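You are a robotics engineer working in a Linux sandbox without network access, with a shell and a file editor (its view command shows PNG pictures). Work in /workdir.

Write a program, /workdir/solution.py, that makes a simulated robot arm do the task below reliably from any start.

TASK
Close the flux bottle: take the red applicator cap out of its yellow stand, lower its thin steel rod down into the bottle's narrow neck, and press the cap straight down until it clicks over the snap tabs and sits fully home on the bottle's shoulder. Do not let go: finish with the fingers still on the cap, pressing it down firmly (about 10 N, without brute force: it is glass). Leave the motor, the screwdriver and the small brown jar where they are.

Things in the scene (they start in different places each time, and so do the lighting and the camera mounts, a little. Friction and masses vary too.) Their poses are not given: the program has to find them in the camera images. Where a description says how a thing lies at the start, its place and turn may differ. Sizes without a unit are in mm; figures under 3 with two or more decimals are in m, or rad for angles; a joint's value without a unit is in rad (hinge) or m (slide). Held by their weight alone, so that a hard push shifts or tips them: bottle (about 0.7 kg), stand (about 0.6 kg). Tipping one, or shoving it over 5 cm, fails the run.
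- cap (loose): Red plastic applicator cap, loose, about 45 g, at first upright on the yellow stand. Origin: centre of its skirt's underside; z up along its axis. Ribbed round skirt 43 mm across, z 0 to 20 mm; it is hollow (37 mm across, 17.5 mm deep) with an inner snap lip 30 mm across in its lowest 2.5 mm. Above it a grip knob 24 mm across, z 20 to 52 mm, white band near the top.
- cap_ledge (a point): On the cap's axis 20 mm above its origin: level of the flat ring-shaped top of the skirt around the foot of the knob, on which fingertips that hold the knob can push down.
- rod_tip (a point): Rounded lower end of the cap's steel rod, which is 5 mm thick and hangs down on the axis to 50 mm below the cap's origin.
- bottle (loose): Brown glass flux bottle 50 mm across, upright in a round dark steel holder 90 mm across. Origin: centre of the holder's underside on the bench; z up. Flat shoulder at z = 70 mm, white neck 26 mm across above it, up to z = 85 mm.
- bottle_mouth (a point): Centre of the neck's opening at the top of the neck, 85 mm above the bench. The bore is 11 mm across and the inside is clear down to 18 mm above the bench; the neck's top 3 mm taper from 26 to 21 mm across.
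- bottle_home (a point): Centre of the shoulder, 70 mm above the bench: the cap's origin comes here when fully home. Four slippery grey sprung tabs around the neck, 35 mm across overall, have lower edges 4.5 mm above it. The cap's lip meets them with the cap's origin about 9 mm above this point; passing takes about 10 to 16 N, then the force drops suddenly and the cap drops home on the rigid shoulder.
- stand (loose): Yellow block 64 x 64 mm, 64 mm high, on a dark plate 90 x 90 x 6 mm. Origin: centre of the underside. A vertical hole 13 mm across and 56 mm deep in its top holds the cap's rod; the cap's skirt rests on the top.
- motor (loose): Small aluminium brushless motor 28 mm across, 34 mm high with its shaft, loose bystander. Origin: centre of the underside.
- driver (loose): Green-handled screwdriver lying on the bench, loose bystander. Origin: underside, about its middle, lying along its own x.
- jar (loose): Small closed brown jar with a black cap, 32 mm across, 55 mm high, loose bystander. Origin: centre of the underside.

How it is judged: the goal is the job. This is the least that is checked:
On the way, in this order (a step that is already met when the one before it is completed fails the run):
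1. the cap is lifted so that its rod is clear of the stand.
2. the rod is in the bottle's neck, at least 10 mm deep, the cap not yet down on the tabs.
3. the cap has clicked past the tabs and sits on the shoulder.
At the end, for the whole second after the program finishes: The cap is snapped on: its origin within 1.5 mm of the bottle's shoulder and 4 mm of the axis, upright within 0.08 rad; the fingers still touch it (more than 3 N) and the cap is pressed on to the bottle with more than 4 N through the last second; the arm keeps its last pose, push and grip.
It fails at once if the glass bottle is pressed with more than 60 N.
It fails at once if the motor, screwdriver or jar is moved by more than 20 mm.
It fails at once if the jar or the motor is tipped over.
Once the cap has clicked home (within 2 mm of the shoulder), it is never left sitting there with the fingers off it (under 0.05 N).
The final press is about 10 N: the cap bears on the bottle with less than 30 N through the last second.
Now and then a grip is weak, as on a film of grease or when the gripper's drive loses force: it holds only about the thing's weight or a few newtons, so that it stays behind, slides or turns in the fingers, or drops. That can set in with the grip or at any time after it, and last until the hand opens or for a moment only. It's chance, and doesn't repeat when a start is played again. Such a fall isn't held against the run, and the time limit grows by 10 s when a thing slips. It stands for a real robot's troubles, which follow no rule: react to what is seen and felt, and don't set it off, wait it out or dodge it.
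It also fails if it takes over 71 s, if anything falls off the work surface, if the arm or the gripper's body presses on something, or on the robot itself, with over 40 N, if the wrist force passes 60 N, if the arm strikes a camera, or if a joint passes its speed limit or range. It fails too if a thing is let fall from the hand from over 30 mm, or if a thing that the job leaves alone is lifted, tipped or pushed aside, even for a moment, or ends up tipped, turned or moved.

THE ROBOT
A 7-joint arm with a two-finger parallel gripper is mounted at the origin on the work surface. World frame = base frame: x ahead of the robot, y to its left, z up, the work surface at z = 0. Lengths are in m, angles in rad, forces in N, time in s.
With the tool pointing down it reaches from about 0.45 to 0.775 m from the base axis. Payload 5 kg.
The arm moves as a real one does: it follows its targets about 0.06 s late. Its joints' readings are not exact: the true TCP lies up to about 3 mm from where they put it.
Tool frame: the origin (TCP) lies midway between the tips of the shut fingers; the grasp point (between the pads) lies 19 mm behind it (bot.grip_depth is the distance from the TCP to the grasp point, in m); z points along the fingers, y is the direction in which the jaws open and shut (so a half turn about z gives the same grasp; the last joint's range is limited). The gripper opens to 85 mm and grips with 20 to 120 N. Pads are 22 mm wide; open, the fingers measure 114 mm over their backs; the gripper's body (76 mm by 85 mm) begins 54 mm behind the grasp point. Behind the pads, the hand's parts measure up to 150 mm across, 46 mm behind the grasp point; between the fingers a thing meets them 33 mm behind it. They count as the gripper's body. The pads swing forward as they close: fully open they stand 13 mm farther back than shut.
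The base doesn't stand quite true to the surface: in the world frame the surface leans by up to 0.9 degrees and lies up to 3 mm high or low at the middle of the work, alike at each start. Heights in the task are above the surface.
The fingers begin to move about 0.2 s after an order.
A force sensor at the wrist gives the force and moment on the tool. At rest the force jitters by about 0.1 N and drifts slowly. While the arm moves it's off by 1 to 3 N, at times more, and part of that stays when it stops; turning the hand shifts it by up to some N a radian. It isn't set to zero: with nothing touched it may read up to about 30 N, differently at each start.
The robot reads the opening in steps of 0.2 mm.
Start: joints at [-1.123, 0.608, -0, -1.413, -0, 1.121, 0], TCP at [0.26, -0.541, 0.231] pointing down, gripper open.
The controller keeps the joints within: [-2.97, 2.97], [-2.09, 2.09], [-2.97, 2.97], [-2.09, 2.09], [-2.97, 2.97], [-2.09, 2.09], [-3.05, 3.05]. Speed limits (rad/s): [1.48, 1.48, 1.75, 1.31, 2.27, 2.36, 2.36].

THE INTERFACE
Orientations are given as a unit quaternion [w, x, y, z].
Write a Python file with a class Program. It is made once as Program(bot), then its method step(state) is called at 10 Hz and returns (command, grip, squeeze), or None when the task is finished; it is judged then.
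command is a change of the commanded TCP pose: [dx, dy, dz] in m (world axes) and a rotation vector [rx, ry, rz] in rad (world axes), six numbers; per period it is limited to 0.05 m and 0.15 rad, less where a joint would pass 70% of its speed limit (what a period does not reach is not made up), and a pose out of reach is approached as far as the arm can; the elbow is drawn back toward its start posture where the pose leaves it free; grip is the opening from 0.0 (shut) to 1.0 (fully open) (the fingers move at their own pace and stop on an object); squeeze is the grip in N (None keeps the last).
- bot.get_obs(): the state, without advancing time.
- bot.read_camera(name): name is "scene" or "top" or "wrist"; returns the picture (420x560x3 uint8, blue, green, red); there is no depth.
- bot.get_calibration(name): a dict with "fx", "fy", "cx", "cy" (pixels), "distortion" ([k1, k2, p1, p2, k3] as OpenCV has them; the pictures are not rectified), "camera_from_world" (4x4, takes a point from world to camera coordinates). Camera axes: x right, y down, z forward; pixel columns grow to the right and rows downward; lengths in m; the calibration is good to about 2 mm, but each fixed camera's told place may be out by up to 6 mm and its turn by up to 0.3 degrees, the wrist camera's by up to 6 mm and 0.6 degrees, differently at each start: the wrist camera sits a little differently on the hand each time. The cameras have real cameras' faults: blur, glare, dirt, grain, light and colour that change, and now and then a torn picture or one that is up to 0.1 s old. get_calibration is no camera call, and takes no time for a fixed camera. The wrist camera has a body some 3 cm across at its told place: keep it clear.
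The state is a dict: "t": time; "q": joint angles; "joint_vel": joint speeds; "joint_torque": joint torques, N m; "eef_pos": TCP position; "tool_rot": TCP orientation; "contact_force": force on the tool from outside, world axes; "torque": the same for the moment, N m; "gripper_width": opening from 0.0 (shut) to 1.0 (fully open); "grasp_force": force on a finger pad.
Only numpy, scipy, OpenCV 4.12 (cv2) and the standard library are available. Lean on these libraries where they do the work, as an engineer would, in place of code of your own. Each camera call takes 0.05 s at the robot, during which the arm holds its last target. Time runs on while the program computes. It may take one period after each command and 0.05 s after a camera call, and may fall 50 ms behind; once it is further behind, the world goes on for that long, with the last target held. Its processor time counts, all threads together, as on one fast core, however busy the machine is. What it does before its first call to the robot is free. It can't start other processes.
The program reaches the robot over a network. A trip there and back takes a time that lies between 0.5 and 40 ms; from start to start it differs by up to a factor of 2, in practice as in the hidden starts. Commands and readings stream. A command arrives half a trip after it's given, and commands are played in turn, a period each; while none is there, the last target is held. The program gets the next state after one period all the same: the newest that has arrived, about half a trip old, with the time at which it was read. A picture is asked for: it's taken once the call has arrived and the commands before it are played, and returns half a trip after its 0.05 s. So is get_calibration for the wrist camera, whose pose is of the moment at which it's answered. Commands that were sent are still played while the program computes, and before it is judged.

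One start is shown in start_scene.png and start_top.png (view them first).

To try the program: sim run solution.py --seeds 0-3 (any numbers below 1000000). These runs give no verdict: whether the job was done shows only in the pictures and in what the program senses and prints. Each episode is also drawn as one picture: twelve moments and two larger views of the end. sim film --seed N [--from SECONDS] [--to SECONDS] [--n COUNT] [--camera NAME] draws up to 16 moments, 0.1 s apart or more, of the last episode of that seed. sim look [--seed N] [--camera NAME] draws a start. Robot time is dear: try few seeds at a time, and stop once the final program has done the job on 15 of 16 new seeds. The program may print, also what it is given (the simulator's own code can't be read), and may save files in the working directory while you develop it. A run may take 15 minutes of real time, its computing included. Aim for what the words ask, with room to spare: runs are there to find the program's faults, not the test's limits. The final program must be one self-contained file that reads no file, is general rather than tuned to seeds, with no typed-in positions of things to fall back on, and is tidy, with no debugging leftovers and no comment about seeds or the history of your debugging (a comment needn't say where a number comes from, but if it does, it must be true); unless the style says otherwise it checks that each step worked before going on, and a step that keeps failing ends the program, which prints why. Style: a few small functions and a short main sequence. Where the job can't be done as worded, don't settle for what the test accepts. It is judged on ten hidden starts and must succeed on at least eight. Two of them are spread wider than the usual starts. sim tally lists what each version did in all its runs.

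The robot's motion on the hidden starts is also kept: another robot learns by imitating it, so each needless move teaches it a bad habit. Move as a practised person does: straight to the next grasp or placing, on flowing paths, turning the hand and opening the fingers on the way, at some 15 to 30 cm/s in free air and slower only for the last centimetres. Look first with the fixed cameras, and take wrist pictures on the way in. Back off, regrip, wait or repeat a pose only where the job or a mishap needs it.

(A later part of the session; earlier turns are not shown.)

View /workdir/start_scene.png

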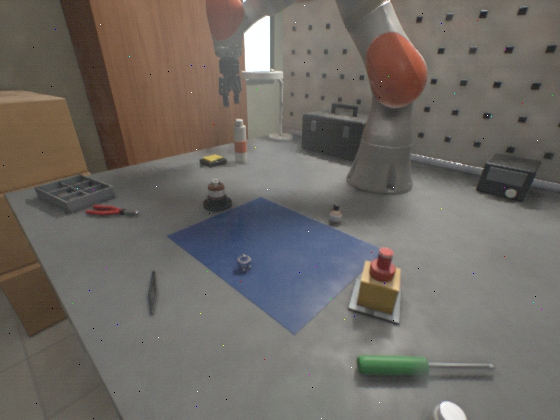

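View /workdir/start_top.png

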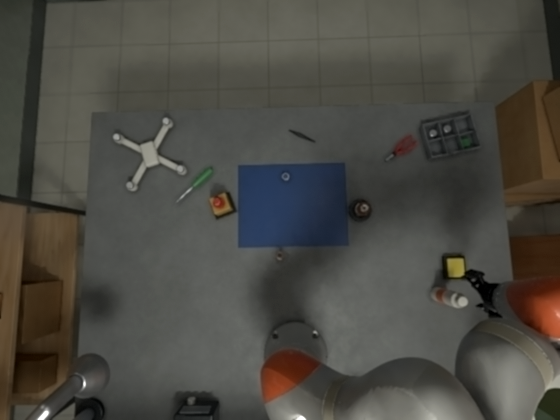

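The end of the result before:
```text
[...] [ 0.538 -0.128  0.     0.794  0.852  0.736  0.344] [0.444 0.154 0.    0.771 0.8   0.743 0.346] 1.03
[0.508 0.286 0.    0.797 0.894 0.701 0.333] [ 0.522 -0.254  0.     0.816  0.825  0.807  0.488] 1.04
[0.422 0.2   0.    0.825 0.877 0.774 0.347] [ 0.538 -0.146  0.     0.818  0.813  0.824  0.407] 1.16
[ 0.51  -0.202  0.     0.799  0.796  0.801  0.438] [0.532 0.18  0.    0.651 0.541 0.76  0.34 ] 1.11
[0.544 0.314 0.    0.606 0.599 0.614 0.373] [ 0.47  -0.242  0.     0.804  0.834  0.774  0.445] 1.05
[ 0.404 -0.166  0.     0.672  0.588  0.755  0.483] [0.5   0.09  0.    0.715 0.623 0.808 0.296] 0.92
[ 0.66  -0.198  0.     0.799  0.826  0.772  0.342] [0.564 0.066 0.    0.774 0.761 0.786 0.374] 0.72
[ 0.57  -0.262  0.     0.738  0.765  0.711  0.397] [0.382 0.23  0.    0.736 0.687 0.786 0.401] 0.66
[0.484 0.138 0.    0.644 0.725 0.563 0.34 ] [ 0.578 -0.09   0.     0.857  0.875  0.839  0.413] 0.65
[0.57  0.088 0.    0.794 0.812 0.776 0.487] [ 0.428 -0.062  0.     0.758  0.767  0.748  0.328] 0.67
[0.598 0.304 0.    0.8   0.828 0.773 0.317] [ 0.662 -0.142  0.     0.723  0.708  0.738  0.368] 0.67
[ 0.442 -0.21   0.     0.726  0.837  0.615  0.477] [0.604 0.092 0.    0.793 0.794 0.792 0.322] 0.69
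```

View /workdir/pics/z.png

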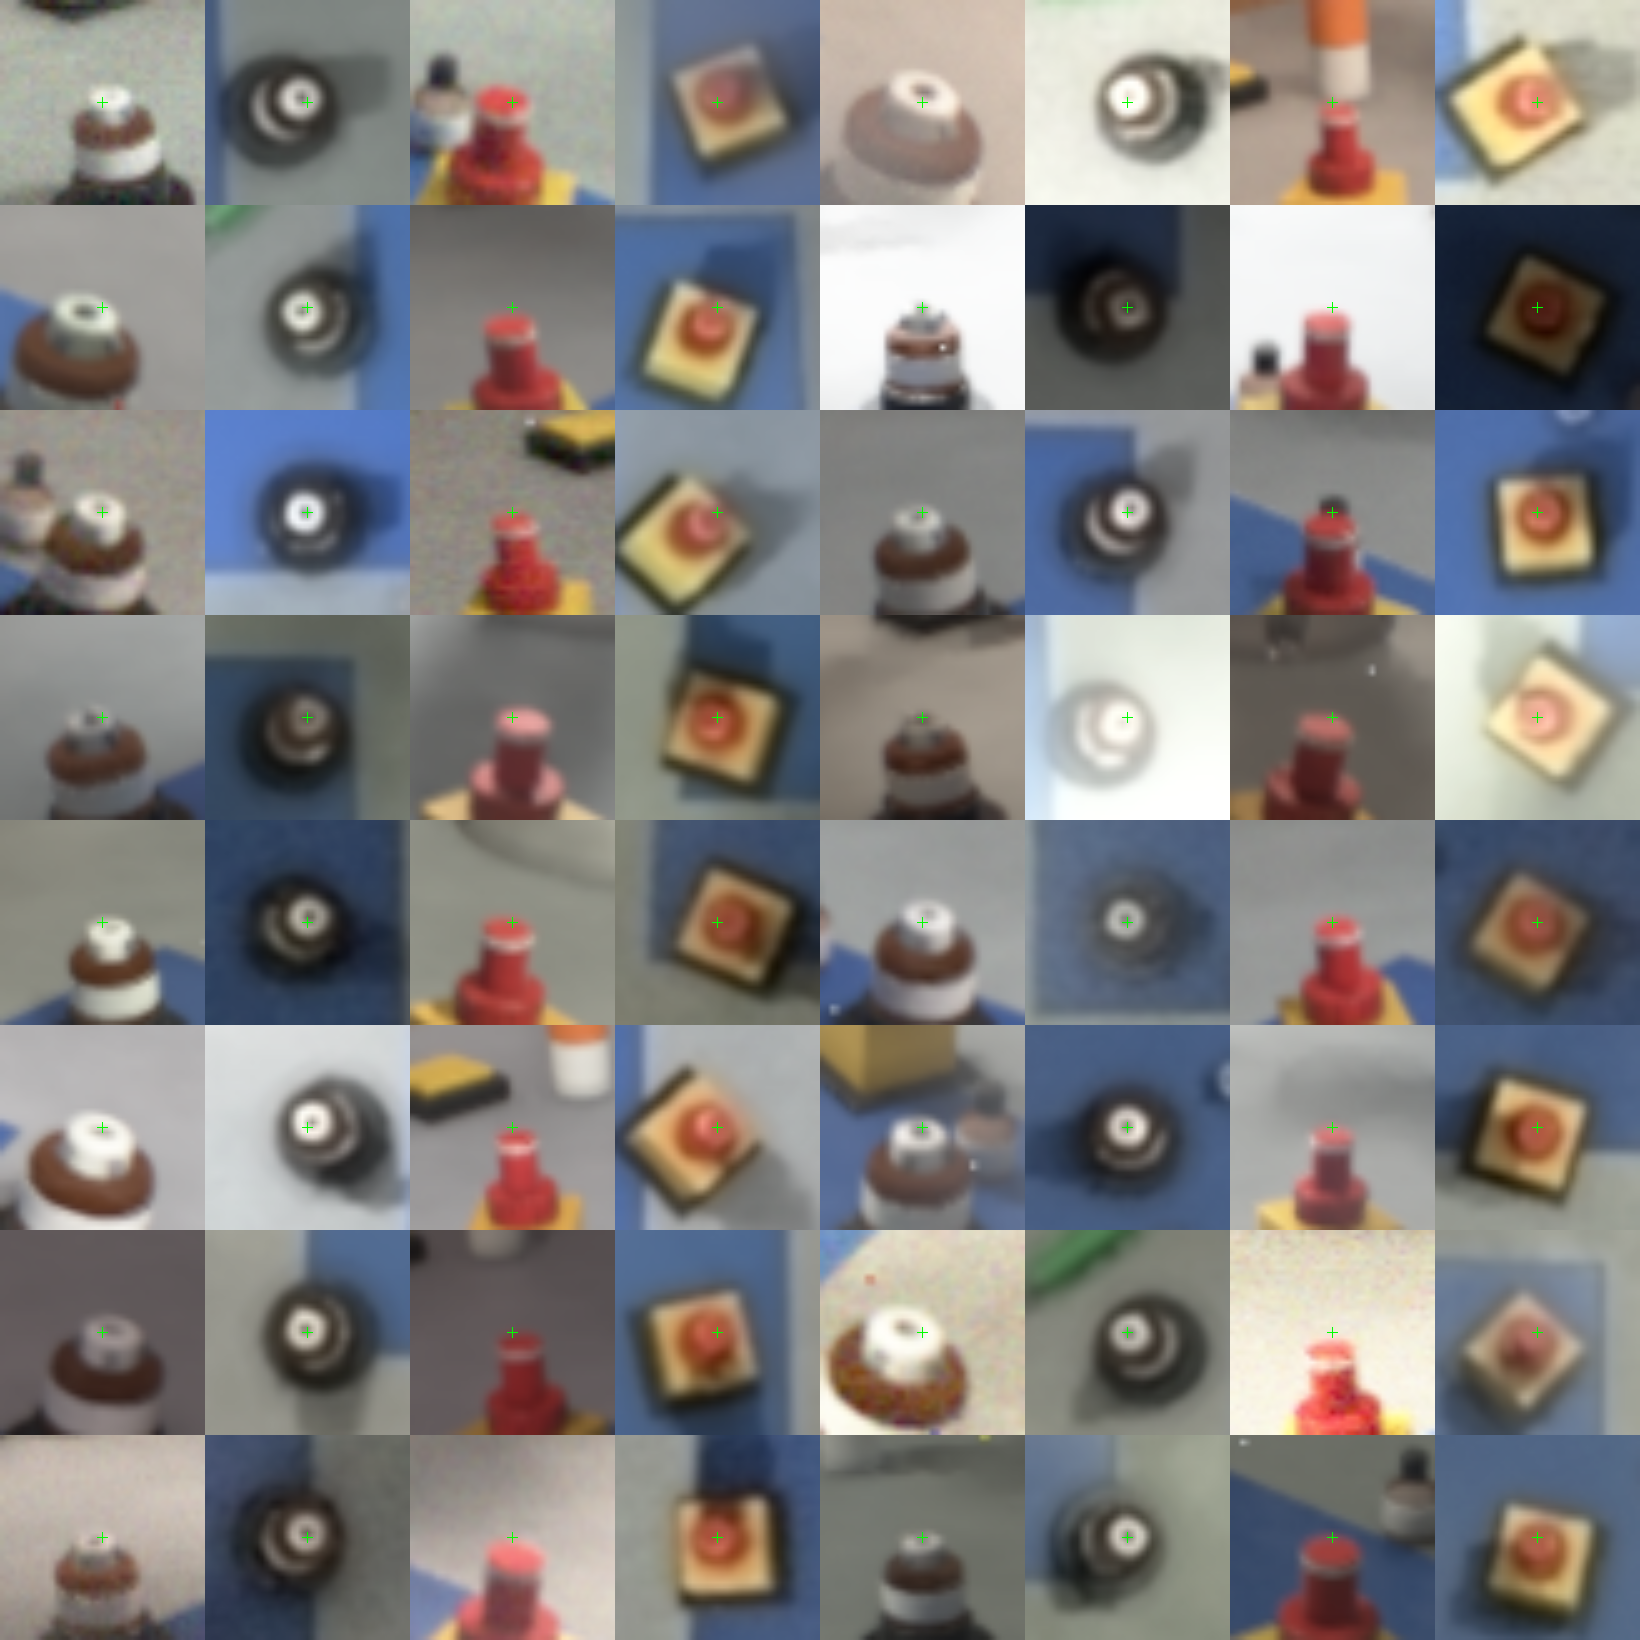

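```bash
cd /workdir; (cat coarse.py; cat <<'E'
import pickle,time
np.set_printoptions(precision=4, suppress=True, linewidth=150)
class Program:
    def __init__(s,bot):
        s.bot=bot; s.log=[]; s.pics=[]; s.g=s.run(); s.grip=1.
    def step(s,st):
        s.st=st; s.log.append(dict(st,cmd=getattr(s,'cmd',None)))
        return next(s.g,None)
    def pic(s,tag,n='wrist'):
        s.pics.append(dict(tag=tag,img=s.bot.read_camera(n),cal=s.bot.get_calibration(n),st=s.bot.get_obs(),st0=s.st))
    def go(s,p,v=.2,wait=4):
        p0=s.cmd.copy(); n=int(np.linalg.norm(p-p0)/v*15)+3
        for i in range(1,n+1+wait):
            u=min(i/n,1); q=p0+(p-p0)*u*u*(3-2*u); d=q-s.cmd; s.cmd=q
            yield np.r_[d,0,0,0],s.grip,40
    def run(s):
        s.cmd=s.st['eef_pos'].copy()
        vs=[View(s.bot.read_camera(n),s.bot.get_calibration(n)) for n in ('scene','top')]
        s.pic('start')
        b=locate(vs,BOTTLE)[0]; c=locate(vs,STAND)[0]; print(b,c)
        s.grip=.6
        for z in (.22,.17,.13,.097):
            yield from s.go(c+[0,0,z]); s.pic('cap')
        s.grip=0
        yield from s.go(s.cmd,wait=8); s.pic('held'); print(s.st)
        yield from s.go(c+[0,0,.2]); s.pic('held')
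        for z in (.25,.22,.19,.165):
            yield from s.go(b+[0,0,z]); s.pic('bottle')
        s.pic('sc','scene')
        pickle.dump(dict(pics=s.pics,log=s.log,b=b,c=c),open('/workdir/data/g_%d.pkl'%int(time.time()*1000),'wb'))
E
) > gather.py; sim run gather.py --seeds 0-3
cat > m2.py <<'E'
import pickle,glob,cv2,numpy as np
for k,f in enumerate(sorted(glob.glob('data/g_*'))):
    ims=[p['img'] for p in pickle.load(open(f,'rb'))['pics']]
    cv2.imwrite(f'pics/g{k}.png',np.vstack([np.hstack(ims[i*4:i*4+4]) for i in range(3)]))
E
python3 m2.py
```

View /workdir/pics/g0.png

View /workdir/pics/g1.png

```text
seed 0: ran (20.72 s, 0.47 s of it while the program computed)
  peaks (forces smoothed over 0.04 s; joint_speed as a share of its limit): {'wrist_N': 6.59, 'joint_speed': 0.25}
  printed:
    [ 0.544 -0.266  0.   ] [0.528 0.154 0.   ]
    {'t': 11.1583, 'q': array([ 0.2668,  0.6978,  0.0235, -1.6679, -0.0215,  0.7762,  1.4232]), 'joint_vel': array([ 0.0061,  0.0011, -0.0092,  0.0006,  0.0089, -0.0008, -0.0053]), 'joint_torque': array([ -0.3159, -56.8132,  -0.2312,  18.882 ,  -0.4806,  -0.0102,   0.1232]), 'eef_pos': array([0.528, 0.154, 0.097]), 'tool_rot': array([ 0.    ,  0.8465, -0.5325, -0.    ]), 'contact_force': array([  4.2456,   8.8628, -14.5461]), 'torque': array([0.2724, 0.0005, 0.0757]), 'grasp_force': 0.894303023815155, 'gripper_width': 0.27950819672131144}
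seed 1: ran (19.21 s, 0.49 s of it while the program computed)
  peaks (forces smoothed over 0.04 s; joint_speed as a share of its limit): {'wrist_N': 4.81, 'joint_speed': 0.21}
  printed:
    [0.526 0.252 0.   ] [ 0.638 -0.126  0.   ]
    {'t': 9.8417, 'q': array([-0.1995,  0.8804,  0.0076, -1.3063, -0.0072,  0.955 ,  0.9325]), 'joint_vel': array([ 0.0019,  0.0009, -0.002 , -0.0005,  0.0026, -0.0006, -0.0028]), 'joint_torque': array([  0.3528, -67.6819,  -0.1907,  22.1186,  -0.5063,  -0.1191,   0.0049]), 'eef_pos': array([ 0.638, -0.126,  0.097]), 'tool_rot': array([ 0.    ,  0.8464, -0.5325, -0.    ]), 'contact_force': array([ 0.9394, -8.903 , -3.3867]), 'torque': array([-0.0795,  0.1093, -0.0127]), 'grasp_force': 1.9192422553896904, 'gripper_width': 0.27950819672131144}
seed 2: ran (19.6 s, 0.35 s of it while the program computed)
  peaks (forces smoothed over 0.04 s; joint_speed as a share of its limit): {'wrist_N': 3.63, 'joint_speed': 0.26}
  printed:
    [ 0.538 -0.128  0.   ] [0.444 0.154 0.   ]
    {'t': 10.8583, 'q': array([ 0.2821,  0.5703,  0.0646, -1.9177, -0.0572,  0.6554,  1.5049]), 'joint_vel': array([ 0.0056, -0.0003, -0.006 , -0.0002,  0.0056,  0.0003, -0.0048]), 'joint_torque': array([ -0.5447, -48.021 ,   0.5213,  16.6023,  -0.5306,  -0.1091,  -0.0446]), 'eef_pos': array([0.444, 0.154, 0.097]), 'tool_rot': array([ 0.    ,  0.8465, -0.5325, -0.    ]), 'contact_force': array([ -0.6292,  -3.5226, -12.0404]), 'torque': array([ 0.0523, -0.181 ,  0.0541]), 'grasp_force': 39.568020701408386, 'gripper_width': 0.2631733021077283}
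seed 3: ran (18.87 s, 0.33 s of it while the program computed)
  peaks (forces smoothed over 0.04 s; joint_speed as a share of its limit): {'wrist_N': 5.64, 'joint_speed': 0.22}
  printed:
    [0.508 0.286 0.   ] [ 0.522 -0.254  0.   ]
    {'t': 8.3917, 'q': array([-0.4589,  0.7497,  0.0088, -1.5649, -0.0082,  0.8268,  0.676 ]), 'joint_vel': array([ 0.003 , -0.0004, -0.0039, -0.0009,  0.0025,  0.0003, -0.002 ]), 'joint_torque': array([  0.3655, -57.2724,  -0.2198,  18.685 ,  -0.5628,  -0.2525,  -0.0112]), 'eef_pos': array([ 0.5221, -0.2541,  0.0972]), 'tool_rot': array([-0.    ,  0.8465, -0.5325,  0.0001]), 'contact_force': array([3.4038, 0.0026, 5.376 ]), 'torque': array([0.0364, 0.1247, 0.0426]), 'grasp_force': 38.93292725086212, 'gripper_width': 0.2631733021077283}
seed 0 drawn, picture: /workdir/pics/film_20_0.png
seed 1 drawn, picture: /workdir/pics/film_20_1.png
seed 2 drawn, picture: /workdir/pics/film_20_2.png
seed 3 drawn, picture: /workdir/pics/film_20_3.png
4 run
```

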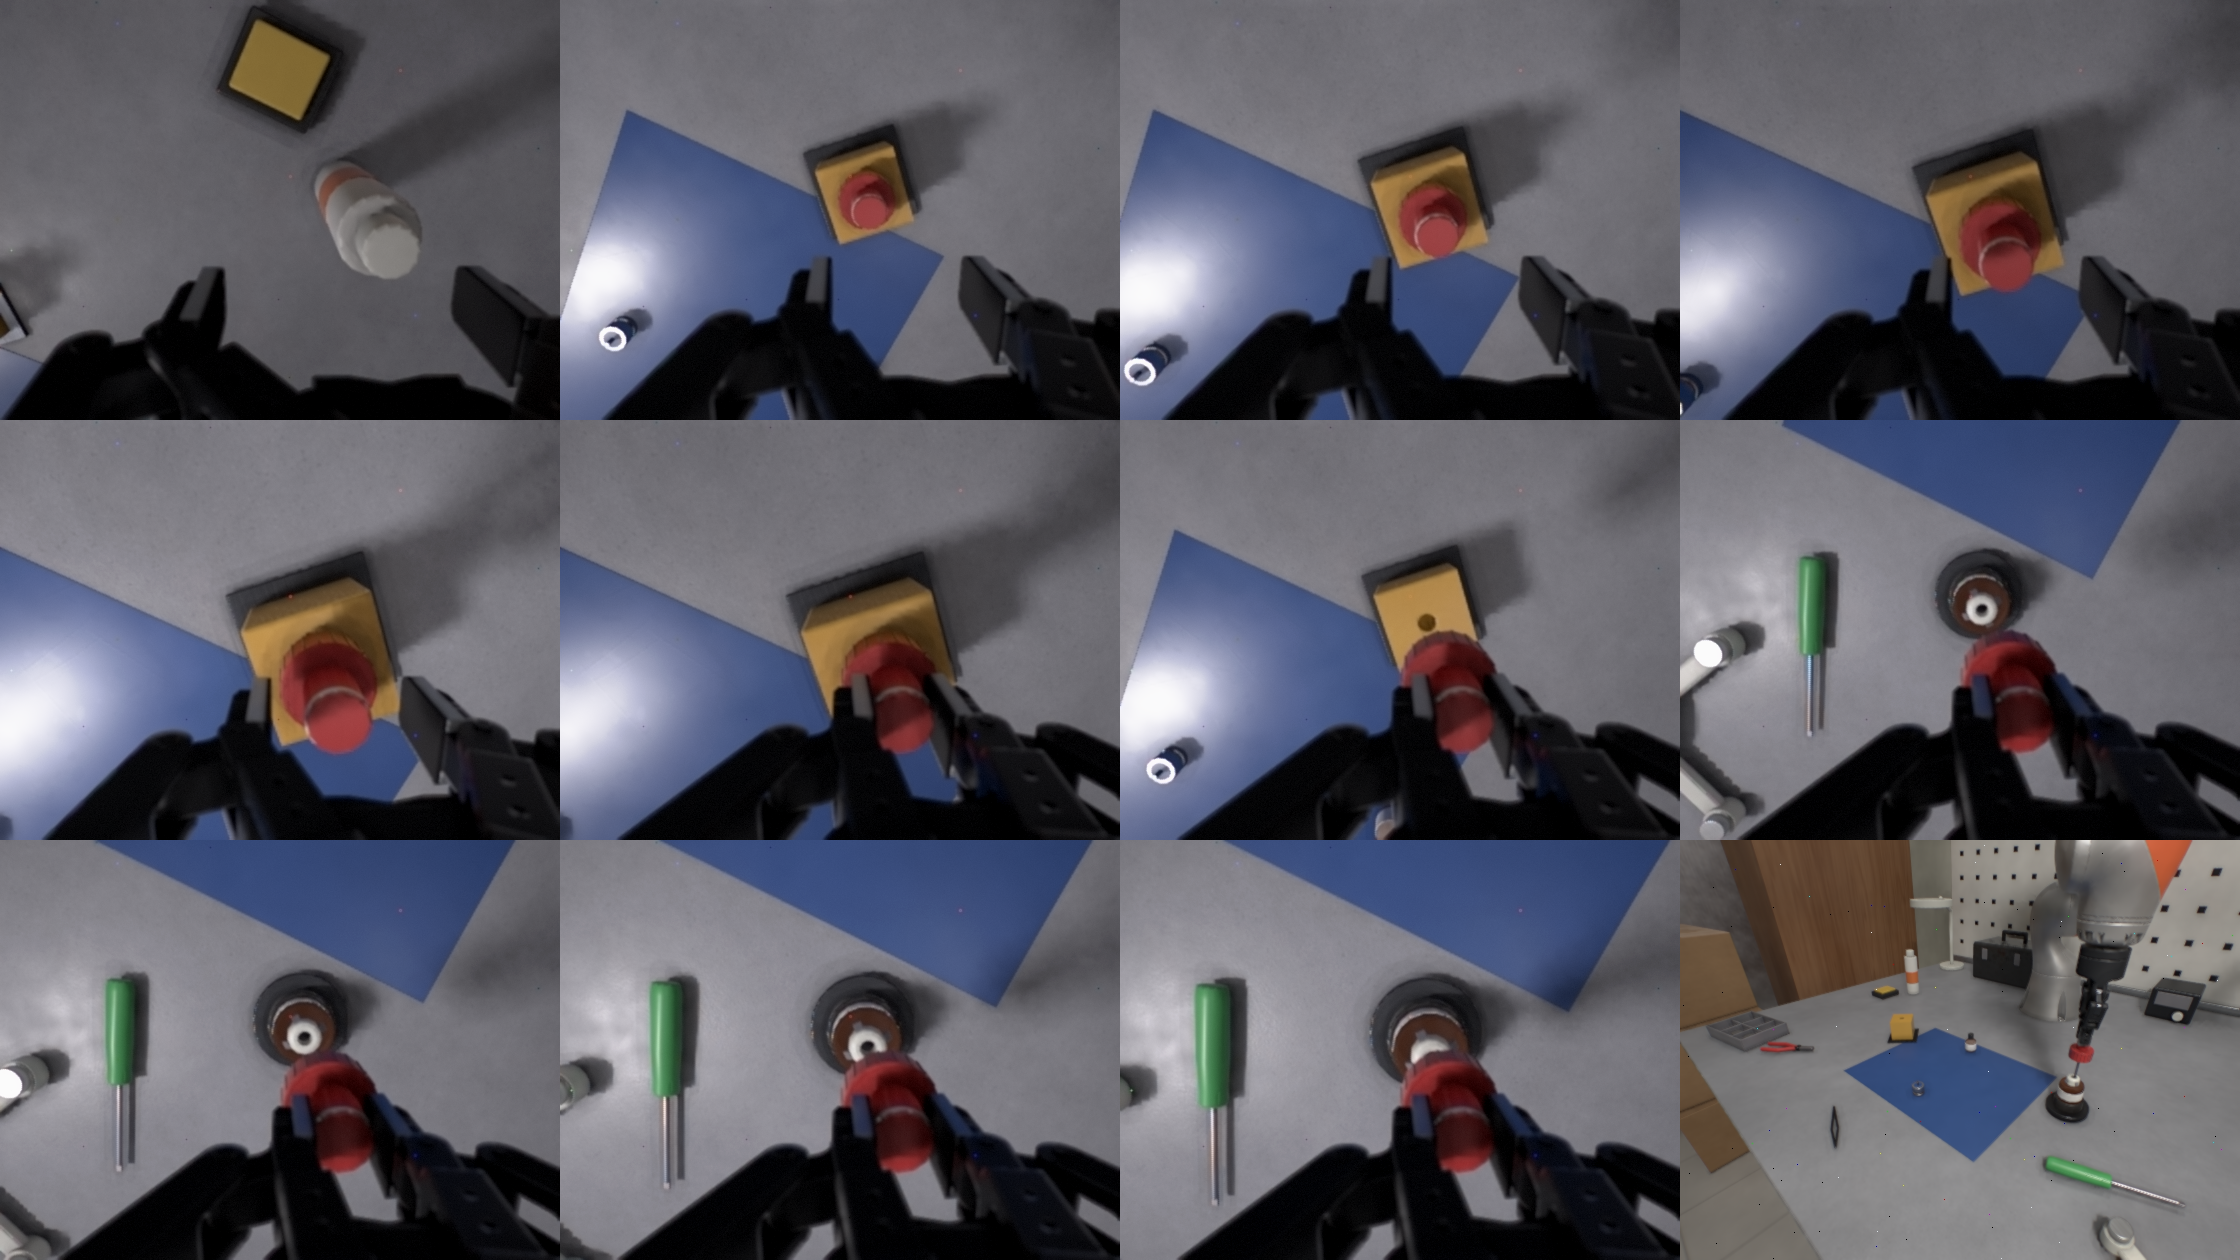

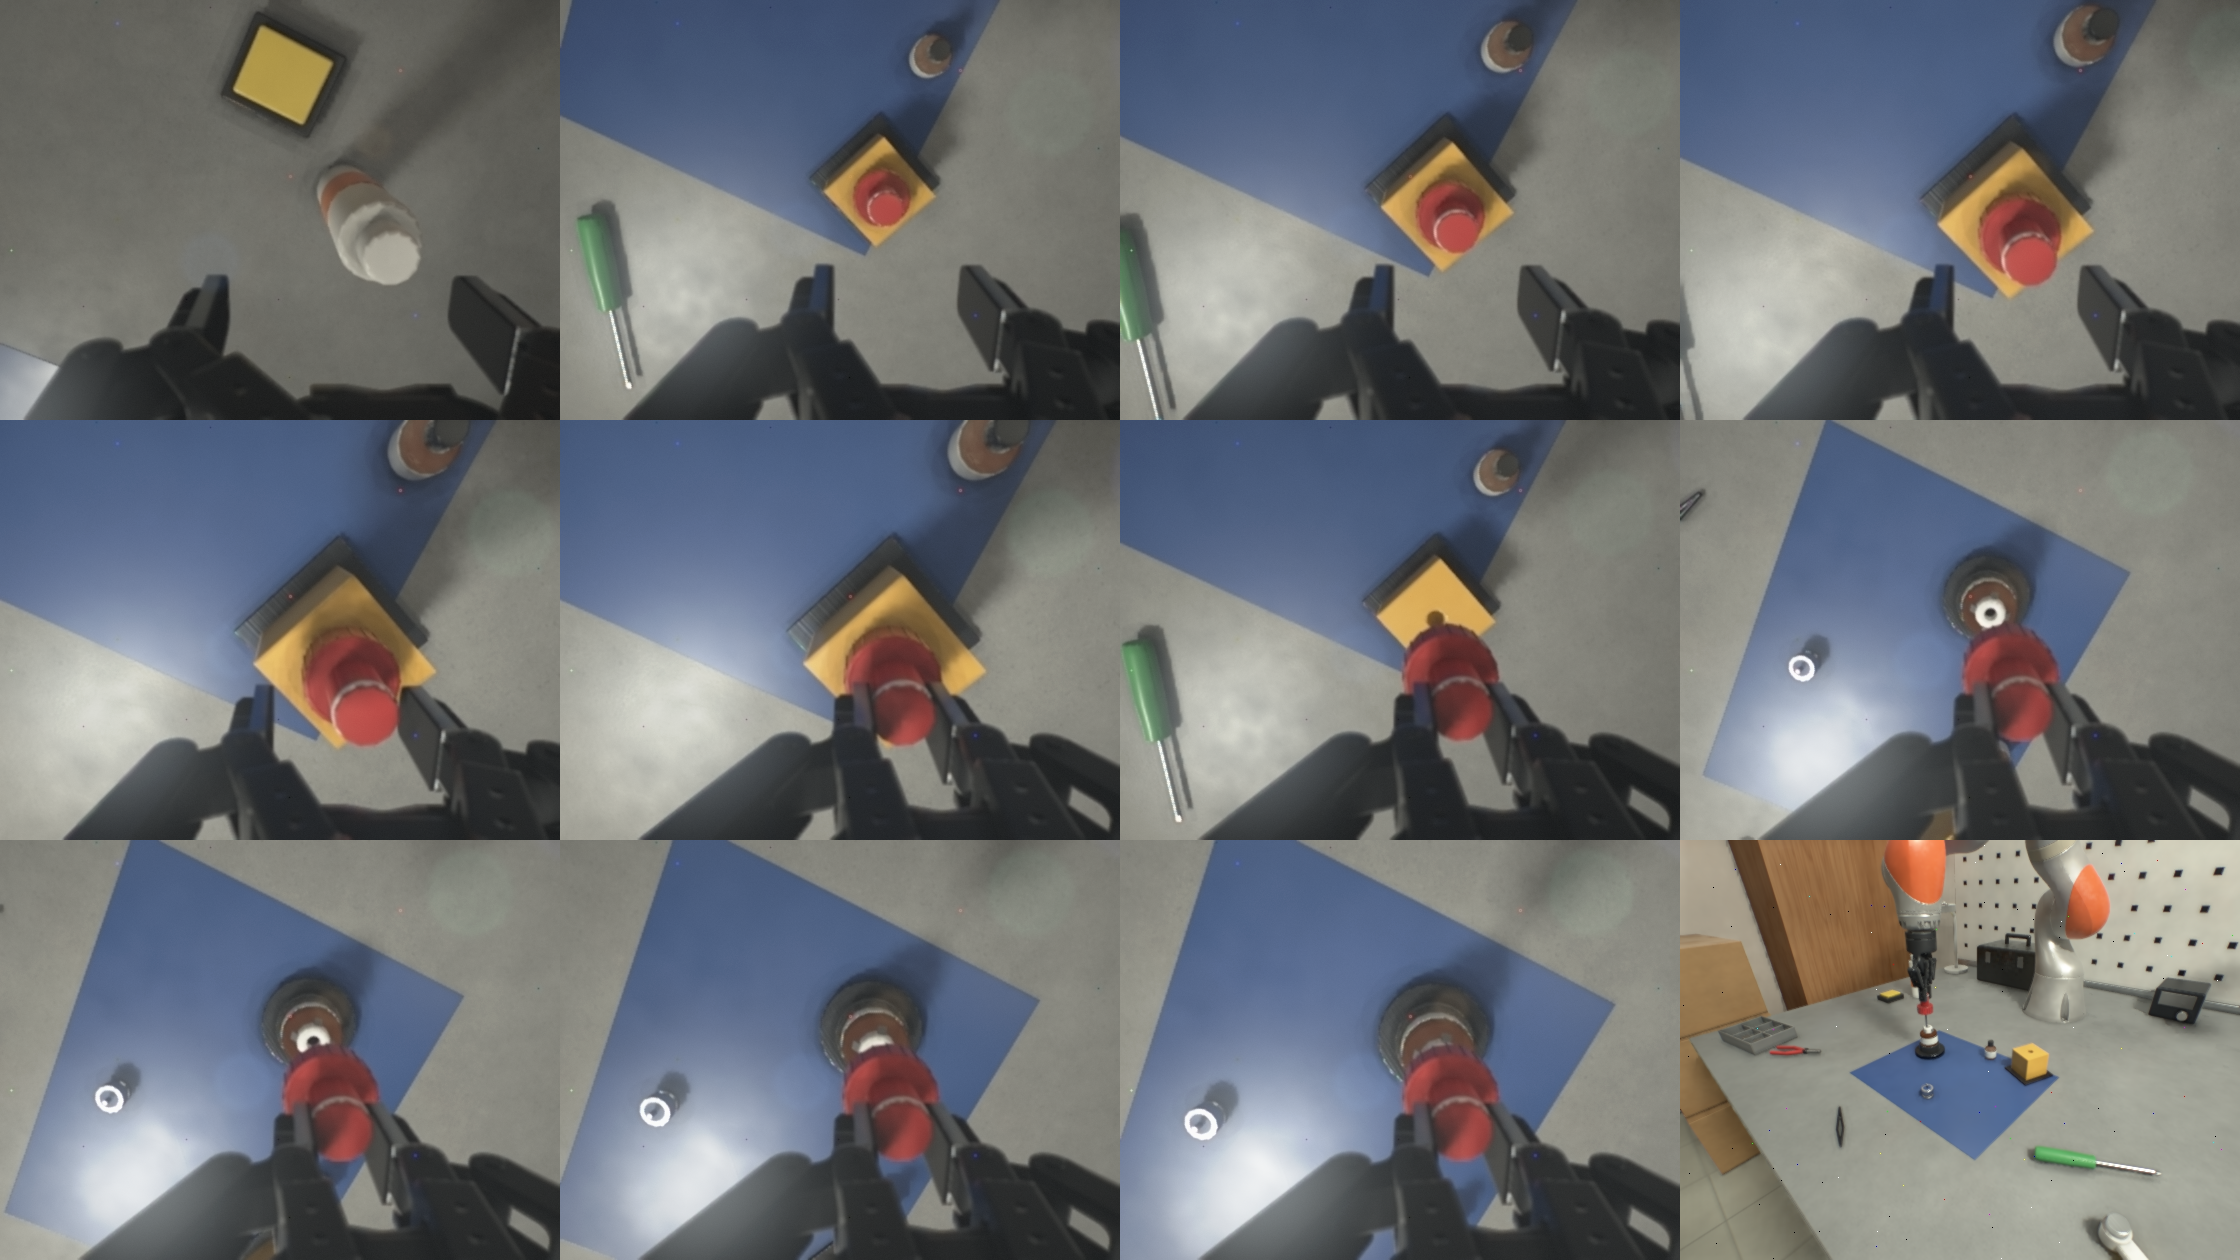

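```bash
cd /workdir; cat > l.py <<'E'
import pickle,glob,cv2,numpy as np
np.set_printoptions(precision=3, suppress=True, linewidth=170)
for k,f in enumerate(sorted(glob.glob('data/g_*'))):
    d=pickle.load(open(f,'rb')); print(k,d['c'])
    L=d['log']; i0=next(i for i,s in enumerate(L) if s['gripper_width']<.55)
    for s in L[i0-4:i0+12]+L[i0+12::5]: print(round(s['t'],2),s['eef_pos'],round(s['gripper_width']*85,1),round(s['grasp_force'],1),s['contact_force']-L[0]['contact_force'])
    print([(round(p['st0']['t'],3),round(p['st']['t'],3)) for p in d['pics']])
E
python3 l.py
```

View /workdir/pics/film_20_0.png

View /workdir/pics/g3.png

```text
0 [ 0.522 -0.254  0.   ]
7.12 [ 0.522 -0.254  0.097] 51.1 0.0 [-0.432 -0.169 -0.618]
7.22 [ 0.522 -0.254  0.097] 51.1 0.0 [-0.256 -0.087 -0.353]
7.39 [ 0.522 -0.254  0.097] 51.1 0.0 [-0.306 -0.232 -0.346]
7.49 [ 0.522 -0.254  0.097] 51.1 0.0 [-0.4   -0.397 -0.45 ]
7.59 [ 0.522 -0.254  0.097] 39.0 0.0 [-0.422 -0.426 -0.58 ]
7.69 [ 0.522 -0.254  0.097] 24.1 0.0 [-0.076 -0.341 -0.332]
7.79 [ 0.522 -0.254  0.097] 22.4 38.9 [-0.836  0.087  4.603]
7.89 [ 0.522 -0.254  0.097] 22.4 38.9 [-0.917  0.202  4.562]
7.99 [ 0.522 -0.254  0.097] 22.4 38.9 [-0.719  0.06   4.686]
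8.09 [ 0.522 -0.254  0.097] 22.4 38.9 [-0.807 -0.02   4.775]
8.19 [ 0.522 -0.254  0.097] 22.4 38.9 [-0.803 -0.241  4.638]
8.29 [ 0.522 -0.254  0.097] 22.4 38.9 [-0.816  0.036  4.639]
8.39 [ 0.522 -0.254  0.097] 22.4 38.9 [-0.822 -0.088  4.771]
8.56 [ 0.522 -0.254  0.098] 22.2 39.1 [ 0.206 -0.092 -1.726]
8.66 [ 0.522 -0.254  0.103] 22.2 39.2 [-0.107  0.395 -1.424]
8.76 [ 0.522 -0.254  0.113] 22.2 39.2 [-0.112  0.127 -1.718]
8.86 [ 0.522 -0.254  0.126] 22.2 39.2 [-0.247 -0.307 -1.857]
9.36 [ 0.522 -0.254  0.193] 22.2 39.2 [-0.625 -0.208 -0.482]
9.86 [ 0.522 -0.254  0.2  ] 22.2 39.2 [-0.239 -0.176 -0.838]
10.43 [ 0.522 -0.238  0.201] 22.2 39.2 [-1.111 -0.777 -1.446]
10.93 [ 0.52  -0.187  0.206] 22.2 39.2 [-0.401 -0.301 -0.543]
11.43 [ 0.518 -0.112  0.213] 22.2 39.2 [ 0.169 -0.332 -1.161]
11.93 [ 0.516 -0.022  0.221] 22.2 39.2 [ 0.58   0.099 -0.447]
12.43 [0.514 0.071 0.23 ] 22.2 39.2 [ 0.244 -0.367 -1.677]
12.93 [0.511 0.159 0.238] 22.2 39.2 [ 0.952  0.045 -1.887]
13.43 [0.509 0.23  0.245] 22.2 39.2 [-0.571 -0.777 -0.07 ]
13.93 [0.508 0.275 0.249] 22.2 39.2 [-0.023  0.085 -1.146]
14.43 [0.508 0.286 0.25 ] 22.2 39.2 [ 0.104 -0.166 -1.209]
14.99 [0.508 0.286 0.235] 22.2 39.2 [-0.246 -0.32  -1.133]
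15.49 [0.508 0.286 0.22 ] 22.2 39.2 [-0.162 -0.233 -0.8  ]
16.06 [0.508 0.286 0.197] 22.2 39.2 [-0.955 -0.344 -1.804]
16.56 [0.508 0.286 0.19 ] 22.2 39.2 [-0.402 -0.183 -0.563]
17.13 [0.508 0.286 0.165] 22.2 39.2 [ 1.119 -0.65  -1.315]
[(0.0, 0.183), (4.108, 4.183), (5.183, 5.258), (6.258, 6.325), (7.225, 7.292), (8.392, 8.458), (9.858, 9.925), (14.625, 14.692), (15.592, 15.658), (16.558, 16.633), (17.433, 17.508), (17.433, 17.567)]
1 [0.444 0.154 0.   ]
9.58 [0.444 0.154 0.097] 51.1 0.0 [ 0.031 -0.169  0.296]
9.68 [0.444 0.154 0.097] 51.1 0.0 [-0.02  -0.094  0.475]
9.86 [0.444 0.154 0.097] 51.1 0.0 [-0.046 -0.203  0.264]
9.96 [0.444 0.154 0.097] 51.1 0.0 [-0.155 -0.198  0.194]
10.06 [0.444 0.154 0.097] 40.3 0.6 [-2.277 -1.288  2.334]
10.16 [0.444 0.154 0.097] 25.3 0.6 [-1.444 -0.825  1.295]
10.26 [0.444 0.154 0.097] 22.4 39.6 [-0.253 -0.53   0.715]
10.36 [0.444 0.154 0.097] 22.4 39.6 [-0.085 -0.54   0.678]
10.46 [0.444 0.154 0.097] 22.4 39.6 [-0.209 -0.518  0.701]
10.56 [0.444 0.154 0.097] 22.4 39.6 [-0.098 -0.39   0.658]
10.66 [0.444 0.154 0.097] 22.4 39.6 [-0.141 -0.319  0.585]
10.76 [0.444 0.154 0.097] 22.4 39.6 [-0.274 -0.276  0.47 ]
10.86 [0.444 0.154 0.097] 22.4 39.6 [-0.275 -0.371  0.719]
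11.03 [0.444 0.154 0.098] 22.4 39.5 [-0.093 -0.524 -0.917]
11.13 [0.444 0.154 0.103] 22.4 39.5 [-0.246  0.181 -1.307]
11.23 [0.444 0.154 0.112] 22.4 39.4 [-0.287 -0.374 -1.184]
11.33 [0.444 0.154 0.124] 23.4 7.0 [-0.962 -0.715 -1.819]
11.83 [0.444 0.154 0.192] 22.2 39.8 [ 0.262 -0.668 -0.022]
12.33 [0.444 0.154 0.2  ] 22.2 39.8 [ 0.347 -0.271 -0.806]
12.92 [0.452 0.131 0.204] 22.2 39.8 [-0.881  0.338 -0.627]
13.42 [0.474 0.065 0.216] 22.2 39.8 [-0.314 -0.215 -0.699]
13.92 [ 0.502 -0.018  0.231] 22.2 39.8 [ 0.592  0.178 -0.367]
14.42 [ 0.526 -0.091  0.244] 22.2 39.8 [ 0.621 -0.368 -1.054]
14.92 [ 0.538 -0.127  0.25 ] 22.2 39.8 [-0.369 -0.395 -0.594]
15.5 [ 0.538 -0.128  0.249] 22.2 39.8 [-0.396  0.526  0.117]
16.0 [ 0.538 -0.128  0.22 ] 22.2 39.8 [-0.222 -0.188 -0.592]
16.57 [ 0.538 -0.128  0.214] 22.2 39.8 [-0.082 -0.503  0.068]
17.07 [ 0.538 -0.128  0.19 ] 22.2 39.8 [ 0.179 -0.421 -0.455]
17.65 [ 0.538 -0.128  0.174] 22.2 39.8 [ 0.009 -0.466 -0.144]
18.15 [ 0.538 -0.128  0.165] 22.2 39.9 [-0.735 -0.041 -0.741]
[(0.0, 0.192), (6.542, 6.625), (7.625, 7.708), (8.708, 8.783), (9.683, 9.758), (10.858, 10.933), (12.333, 12.417), (15.317, 15.4), (16.3, 16.375), (17.275, 17.35), (18.15, 18.233), (18.15, 18.292)]
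2 [ 0.638 -0.126  0.   ]
8.57 [ 0.638 -0.126  0.097] 51.1 0.0 [-0.088 -0.118  0.152]
8.68 [ 0.638 -0.126  0.097] 51.1 0.0 [-0.016  0.049  0.23 ]
8.84 [ 0.638 -0.126  0.097] 51.1 0.0 [0.01  0.047 0.234]
8.94 [ 0.638 -0.126  0.097] 51.1 0.0 [-0.138 -0.075  0.307]
9.04 [ 0.638 -0.126  0.097] 39.0 0.0 [-0.081  0.053  0.045]
9.14 [ 0.638 -0.126  0.097] 24.1 0.2 [ 0.218 -0.007  0.419]
9.24 [ 0.638 -0.126  0.097] 22.2 38.9 [-1.708 -0.207  4.627]
9.34 [ 0.638 -0.126  0.097] 22.2 39.0 [-1.502 -0.507  3.73 ]
9.44 [ 0.638 -0.126  0.097] 23.4 7.0 [-0.629 -0.435  0.089]
9.54 [ 0.638 -0.126  0.097] 23.8 2.0 [-0.192 -0.298  0.258]
9.64 [ 0.638 -0.126  0.097] 23.8 1.9 [-0.182 -0.43   0.334]
9.74 [ 0.638 -0.126  0.097] 23.8 1.9 [-0.241 -0.4    0.668]
9.84 [ 0.638 -0.126  0.097] 23.8 1.9 [-0.321 -0.31   0.439]
10.01 [ 0.638 -0.126  0.098] 23.8 1.7 [-0.098 -0.052 -0.367]
10.11 [ 0.638 -0.126  0.103] 23.8 1.1 [ 0.167  0.221 -0.021]
10.21 [ 0.638 -0.126  0.113] 23.3 1.7 [ 0.468 -0.295 -0.002]
10.31 [ 0.638 -0.126  0.126] 8.8 0.0 [ 1.382 -0.4   -0.196]
10.81 [ 0.638 -0.126  0.193] 0.0 0.0 [-0.165  0.624 -0.114]
11.31 [ 0.638 -0.126  0.2  ] 0.0 0.0 [ 0.269  0.349 -0.365]
11.88 [ 0.632 -0.106  0.203] 0.0 0.0 [-0.059  0.435  0.519]
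12.38 [ 0.614 -0.046  0.211] 0.0 0.0 [ 0.71  -0.172 -0.591]
12.88 [0.59  0.036 0.221] 0.0 0.0 [ 0.843 -0.121  0.027]
13.38 [0.564 0.123 0.233] 0.0 0.0 [ 0.047  0.709 -0.544]
13.88 [0.542 0.199 0.243] 0.0 0.0 [ 0.709 -0.652  0.112]
14.38 [0.528 0.245 0.249] 0.0 0.0 [-0.326  0.132  0.225]
14.88 [0.526 0.252 0.25 ] 0.0 0.0 [ 0.349  0.423 -0.038]
15.45 [0.526 0.252 0.227] 0.0 0.0 [-0.116 -0.111  0.156]
15.95 [0.526 0.252 0.22 ] 0.0 0.0 [-0.251  0.068 -0.201]
16.52 [0.526 0.252 0.192] 0.0 0.0 [-0.42   0.199 -0.391]
17.08 [0.526 0.252 0.188] 0.0 0.0 [0.035 0.036 0.235]
17.58 [0.526 0.252 0.165] 0.0 0.0 [0.405 0.296 0.131]
[(0.0, 0.175), (5.567, 5.633), (6.633, 6.7), (7.7, 7.775), (8.675, 8.742), (9.842, 9.908), (11.308, 11.383), (14.983, 15.05), (15.95, 16.017), (16.917, 16.983), (17.783, 17.85), (17.783, 17.908)]
3 [0.528 0.154 0.   ]
9.88 [0.528 0.154 0.097] 51.1 0.0 [-0.198 -0.402 -0.073]
9.98 [0.528 0.154 0.097] 51.1 0.0 [-0.226 -0.242  0.065]
10.16 [0.528 0.154 0.097] 51.1 0.0 [-0.203 -0.213  0.249]
10.26 [0.528 0.154 0.097] 51.1 0.0 [-0.383 -0.234  0.159]
10.36 [0.528 0.154 0.097] 39.0 0.0 [-0.192 -0.405  0.112]
10.46 [0.528 0.154 0.097] 24.1 0.0 [-0.078 -0.227  0.397]
10.56 [0.528 0.154 0.097] 22.4 38.8 [-1.606 -0.354  6.681]
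10.66 [0.528 0.154 0.097] 22.4 39.4 [ 0.009 -0.319  2.515]
10.76 [0.528 0.154 0.097] 23.4 9.8 [-0.572 -0.336  0.568]
10.86 [0.528 0.154 0.097] 23.8 1.1 [-0.257 -0.03   0.378]
10.96 [0.528 0.154 0.097] 23.8 0.9 [-0.31  -0.008  0.177]
11.06 [0.528 0.154 0.097] 23.8 0.9 [-0.208 -0.213  0.197]
11.16 [0.528 0.154 0.097] 23.8 0.9 [-0.472  0.006  0.275]
11.32 [0.528 0.154 0.098] 23.8 0.7 [-0.847 -0.16  -0.579]
11.43 [0.528 0.154 0.103] 23.8 0.6 [ 0.139 -0.693 -1.878]
11.53 [0.528 0.154 0.113] 23.6 0.9 [-0.325  0.059 -1.205]
11.62 [0.528 0.154 0.126] 12.7 0.0 [-0.58  -0.344  0.188]
12.12 [0.528 0.154 0.193] 0.0 0.0 [ 0.472 -0.208 -0.005]
12.62 [0.528 0.154 0.2  ] 0.0 0.0 [-0.373  0.448 -0.116]
13.19 [0.529 0.134 0.202] 0.0 0.0 [0.003 0.688 0.252]
13.69 [0.531 0.074 0.209] 0.0 0.0 [ 0.17   0.968 -0.035]
14.19 [ 0.534 -0.009  0.219] 0.0 0.0 [-0.275  0.288 -0.275]
14.69 [ 0.538 -0.101  0.23 ] 0.0 0.0 [-0.053  0.176 -0.272]
15.19 [ 0.541 -0.185  0.24 ] 0.0 0.0 [0.837 0.686 0.572]
15.69 [ 0.543 -0.245  0.248] 0.0 0.0 [ 0.46   0.035 -0.488]
16.19 [ 0.544 -0.266  0.25 ] 0.0 0.0 [ 0.046  0.338 -0.225]
16.76 [ 0.544 -0.266  0.244] 0.0 0.0 [-0.397  0.63   0.264]
17.26 [ 0.544 -0.266  0.22 ] 0.0 0.0 [-0.14   0.23   0.262]
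17.82 [ 0.544 -0.266  0.205] 0.0 0.0 [0.24  0.193 0.315]
18.32 [ 0.544 -0.266  0.19 ] 0.0 0.0 [0.027 0.152 0.078]
18.89 [ 0.544 -0.266  0.167] 0.0 0.0 [ 0.459 -0.032 -0.299]
[(0.0, 0.183), (6.858, 6.933), (7.933, 8.008), (9.008, 9.083), (9.983, 10.058), (11.158, 11.225), (12.625, 12.692), (16.492, 16.558), (17.458, 17.525), (18.425, 18.492), (19.292, 19.358), (19.292, 19.417)]
```

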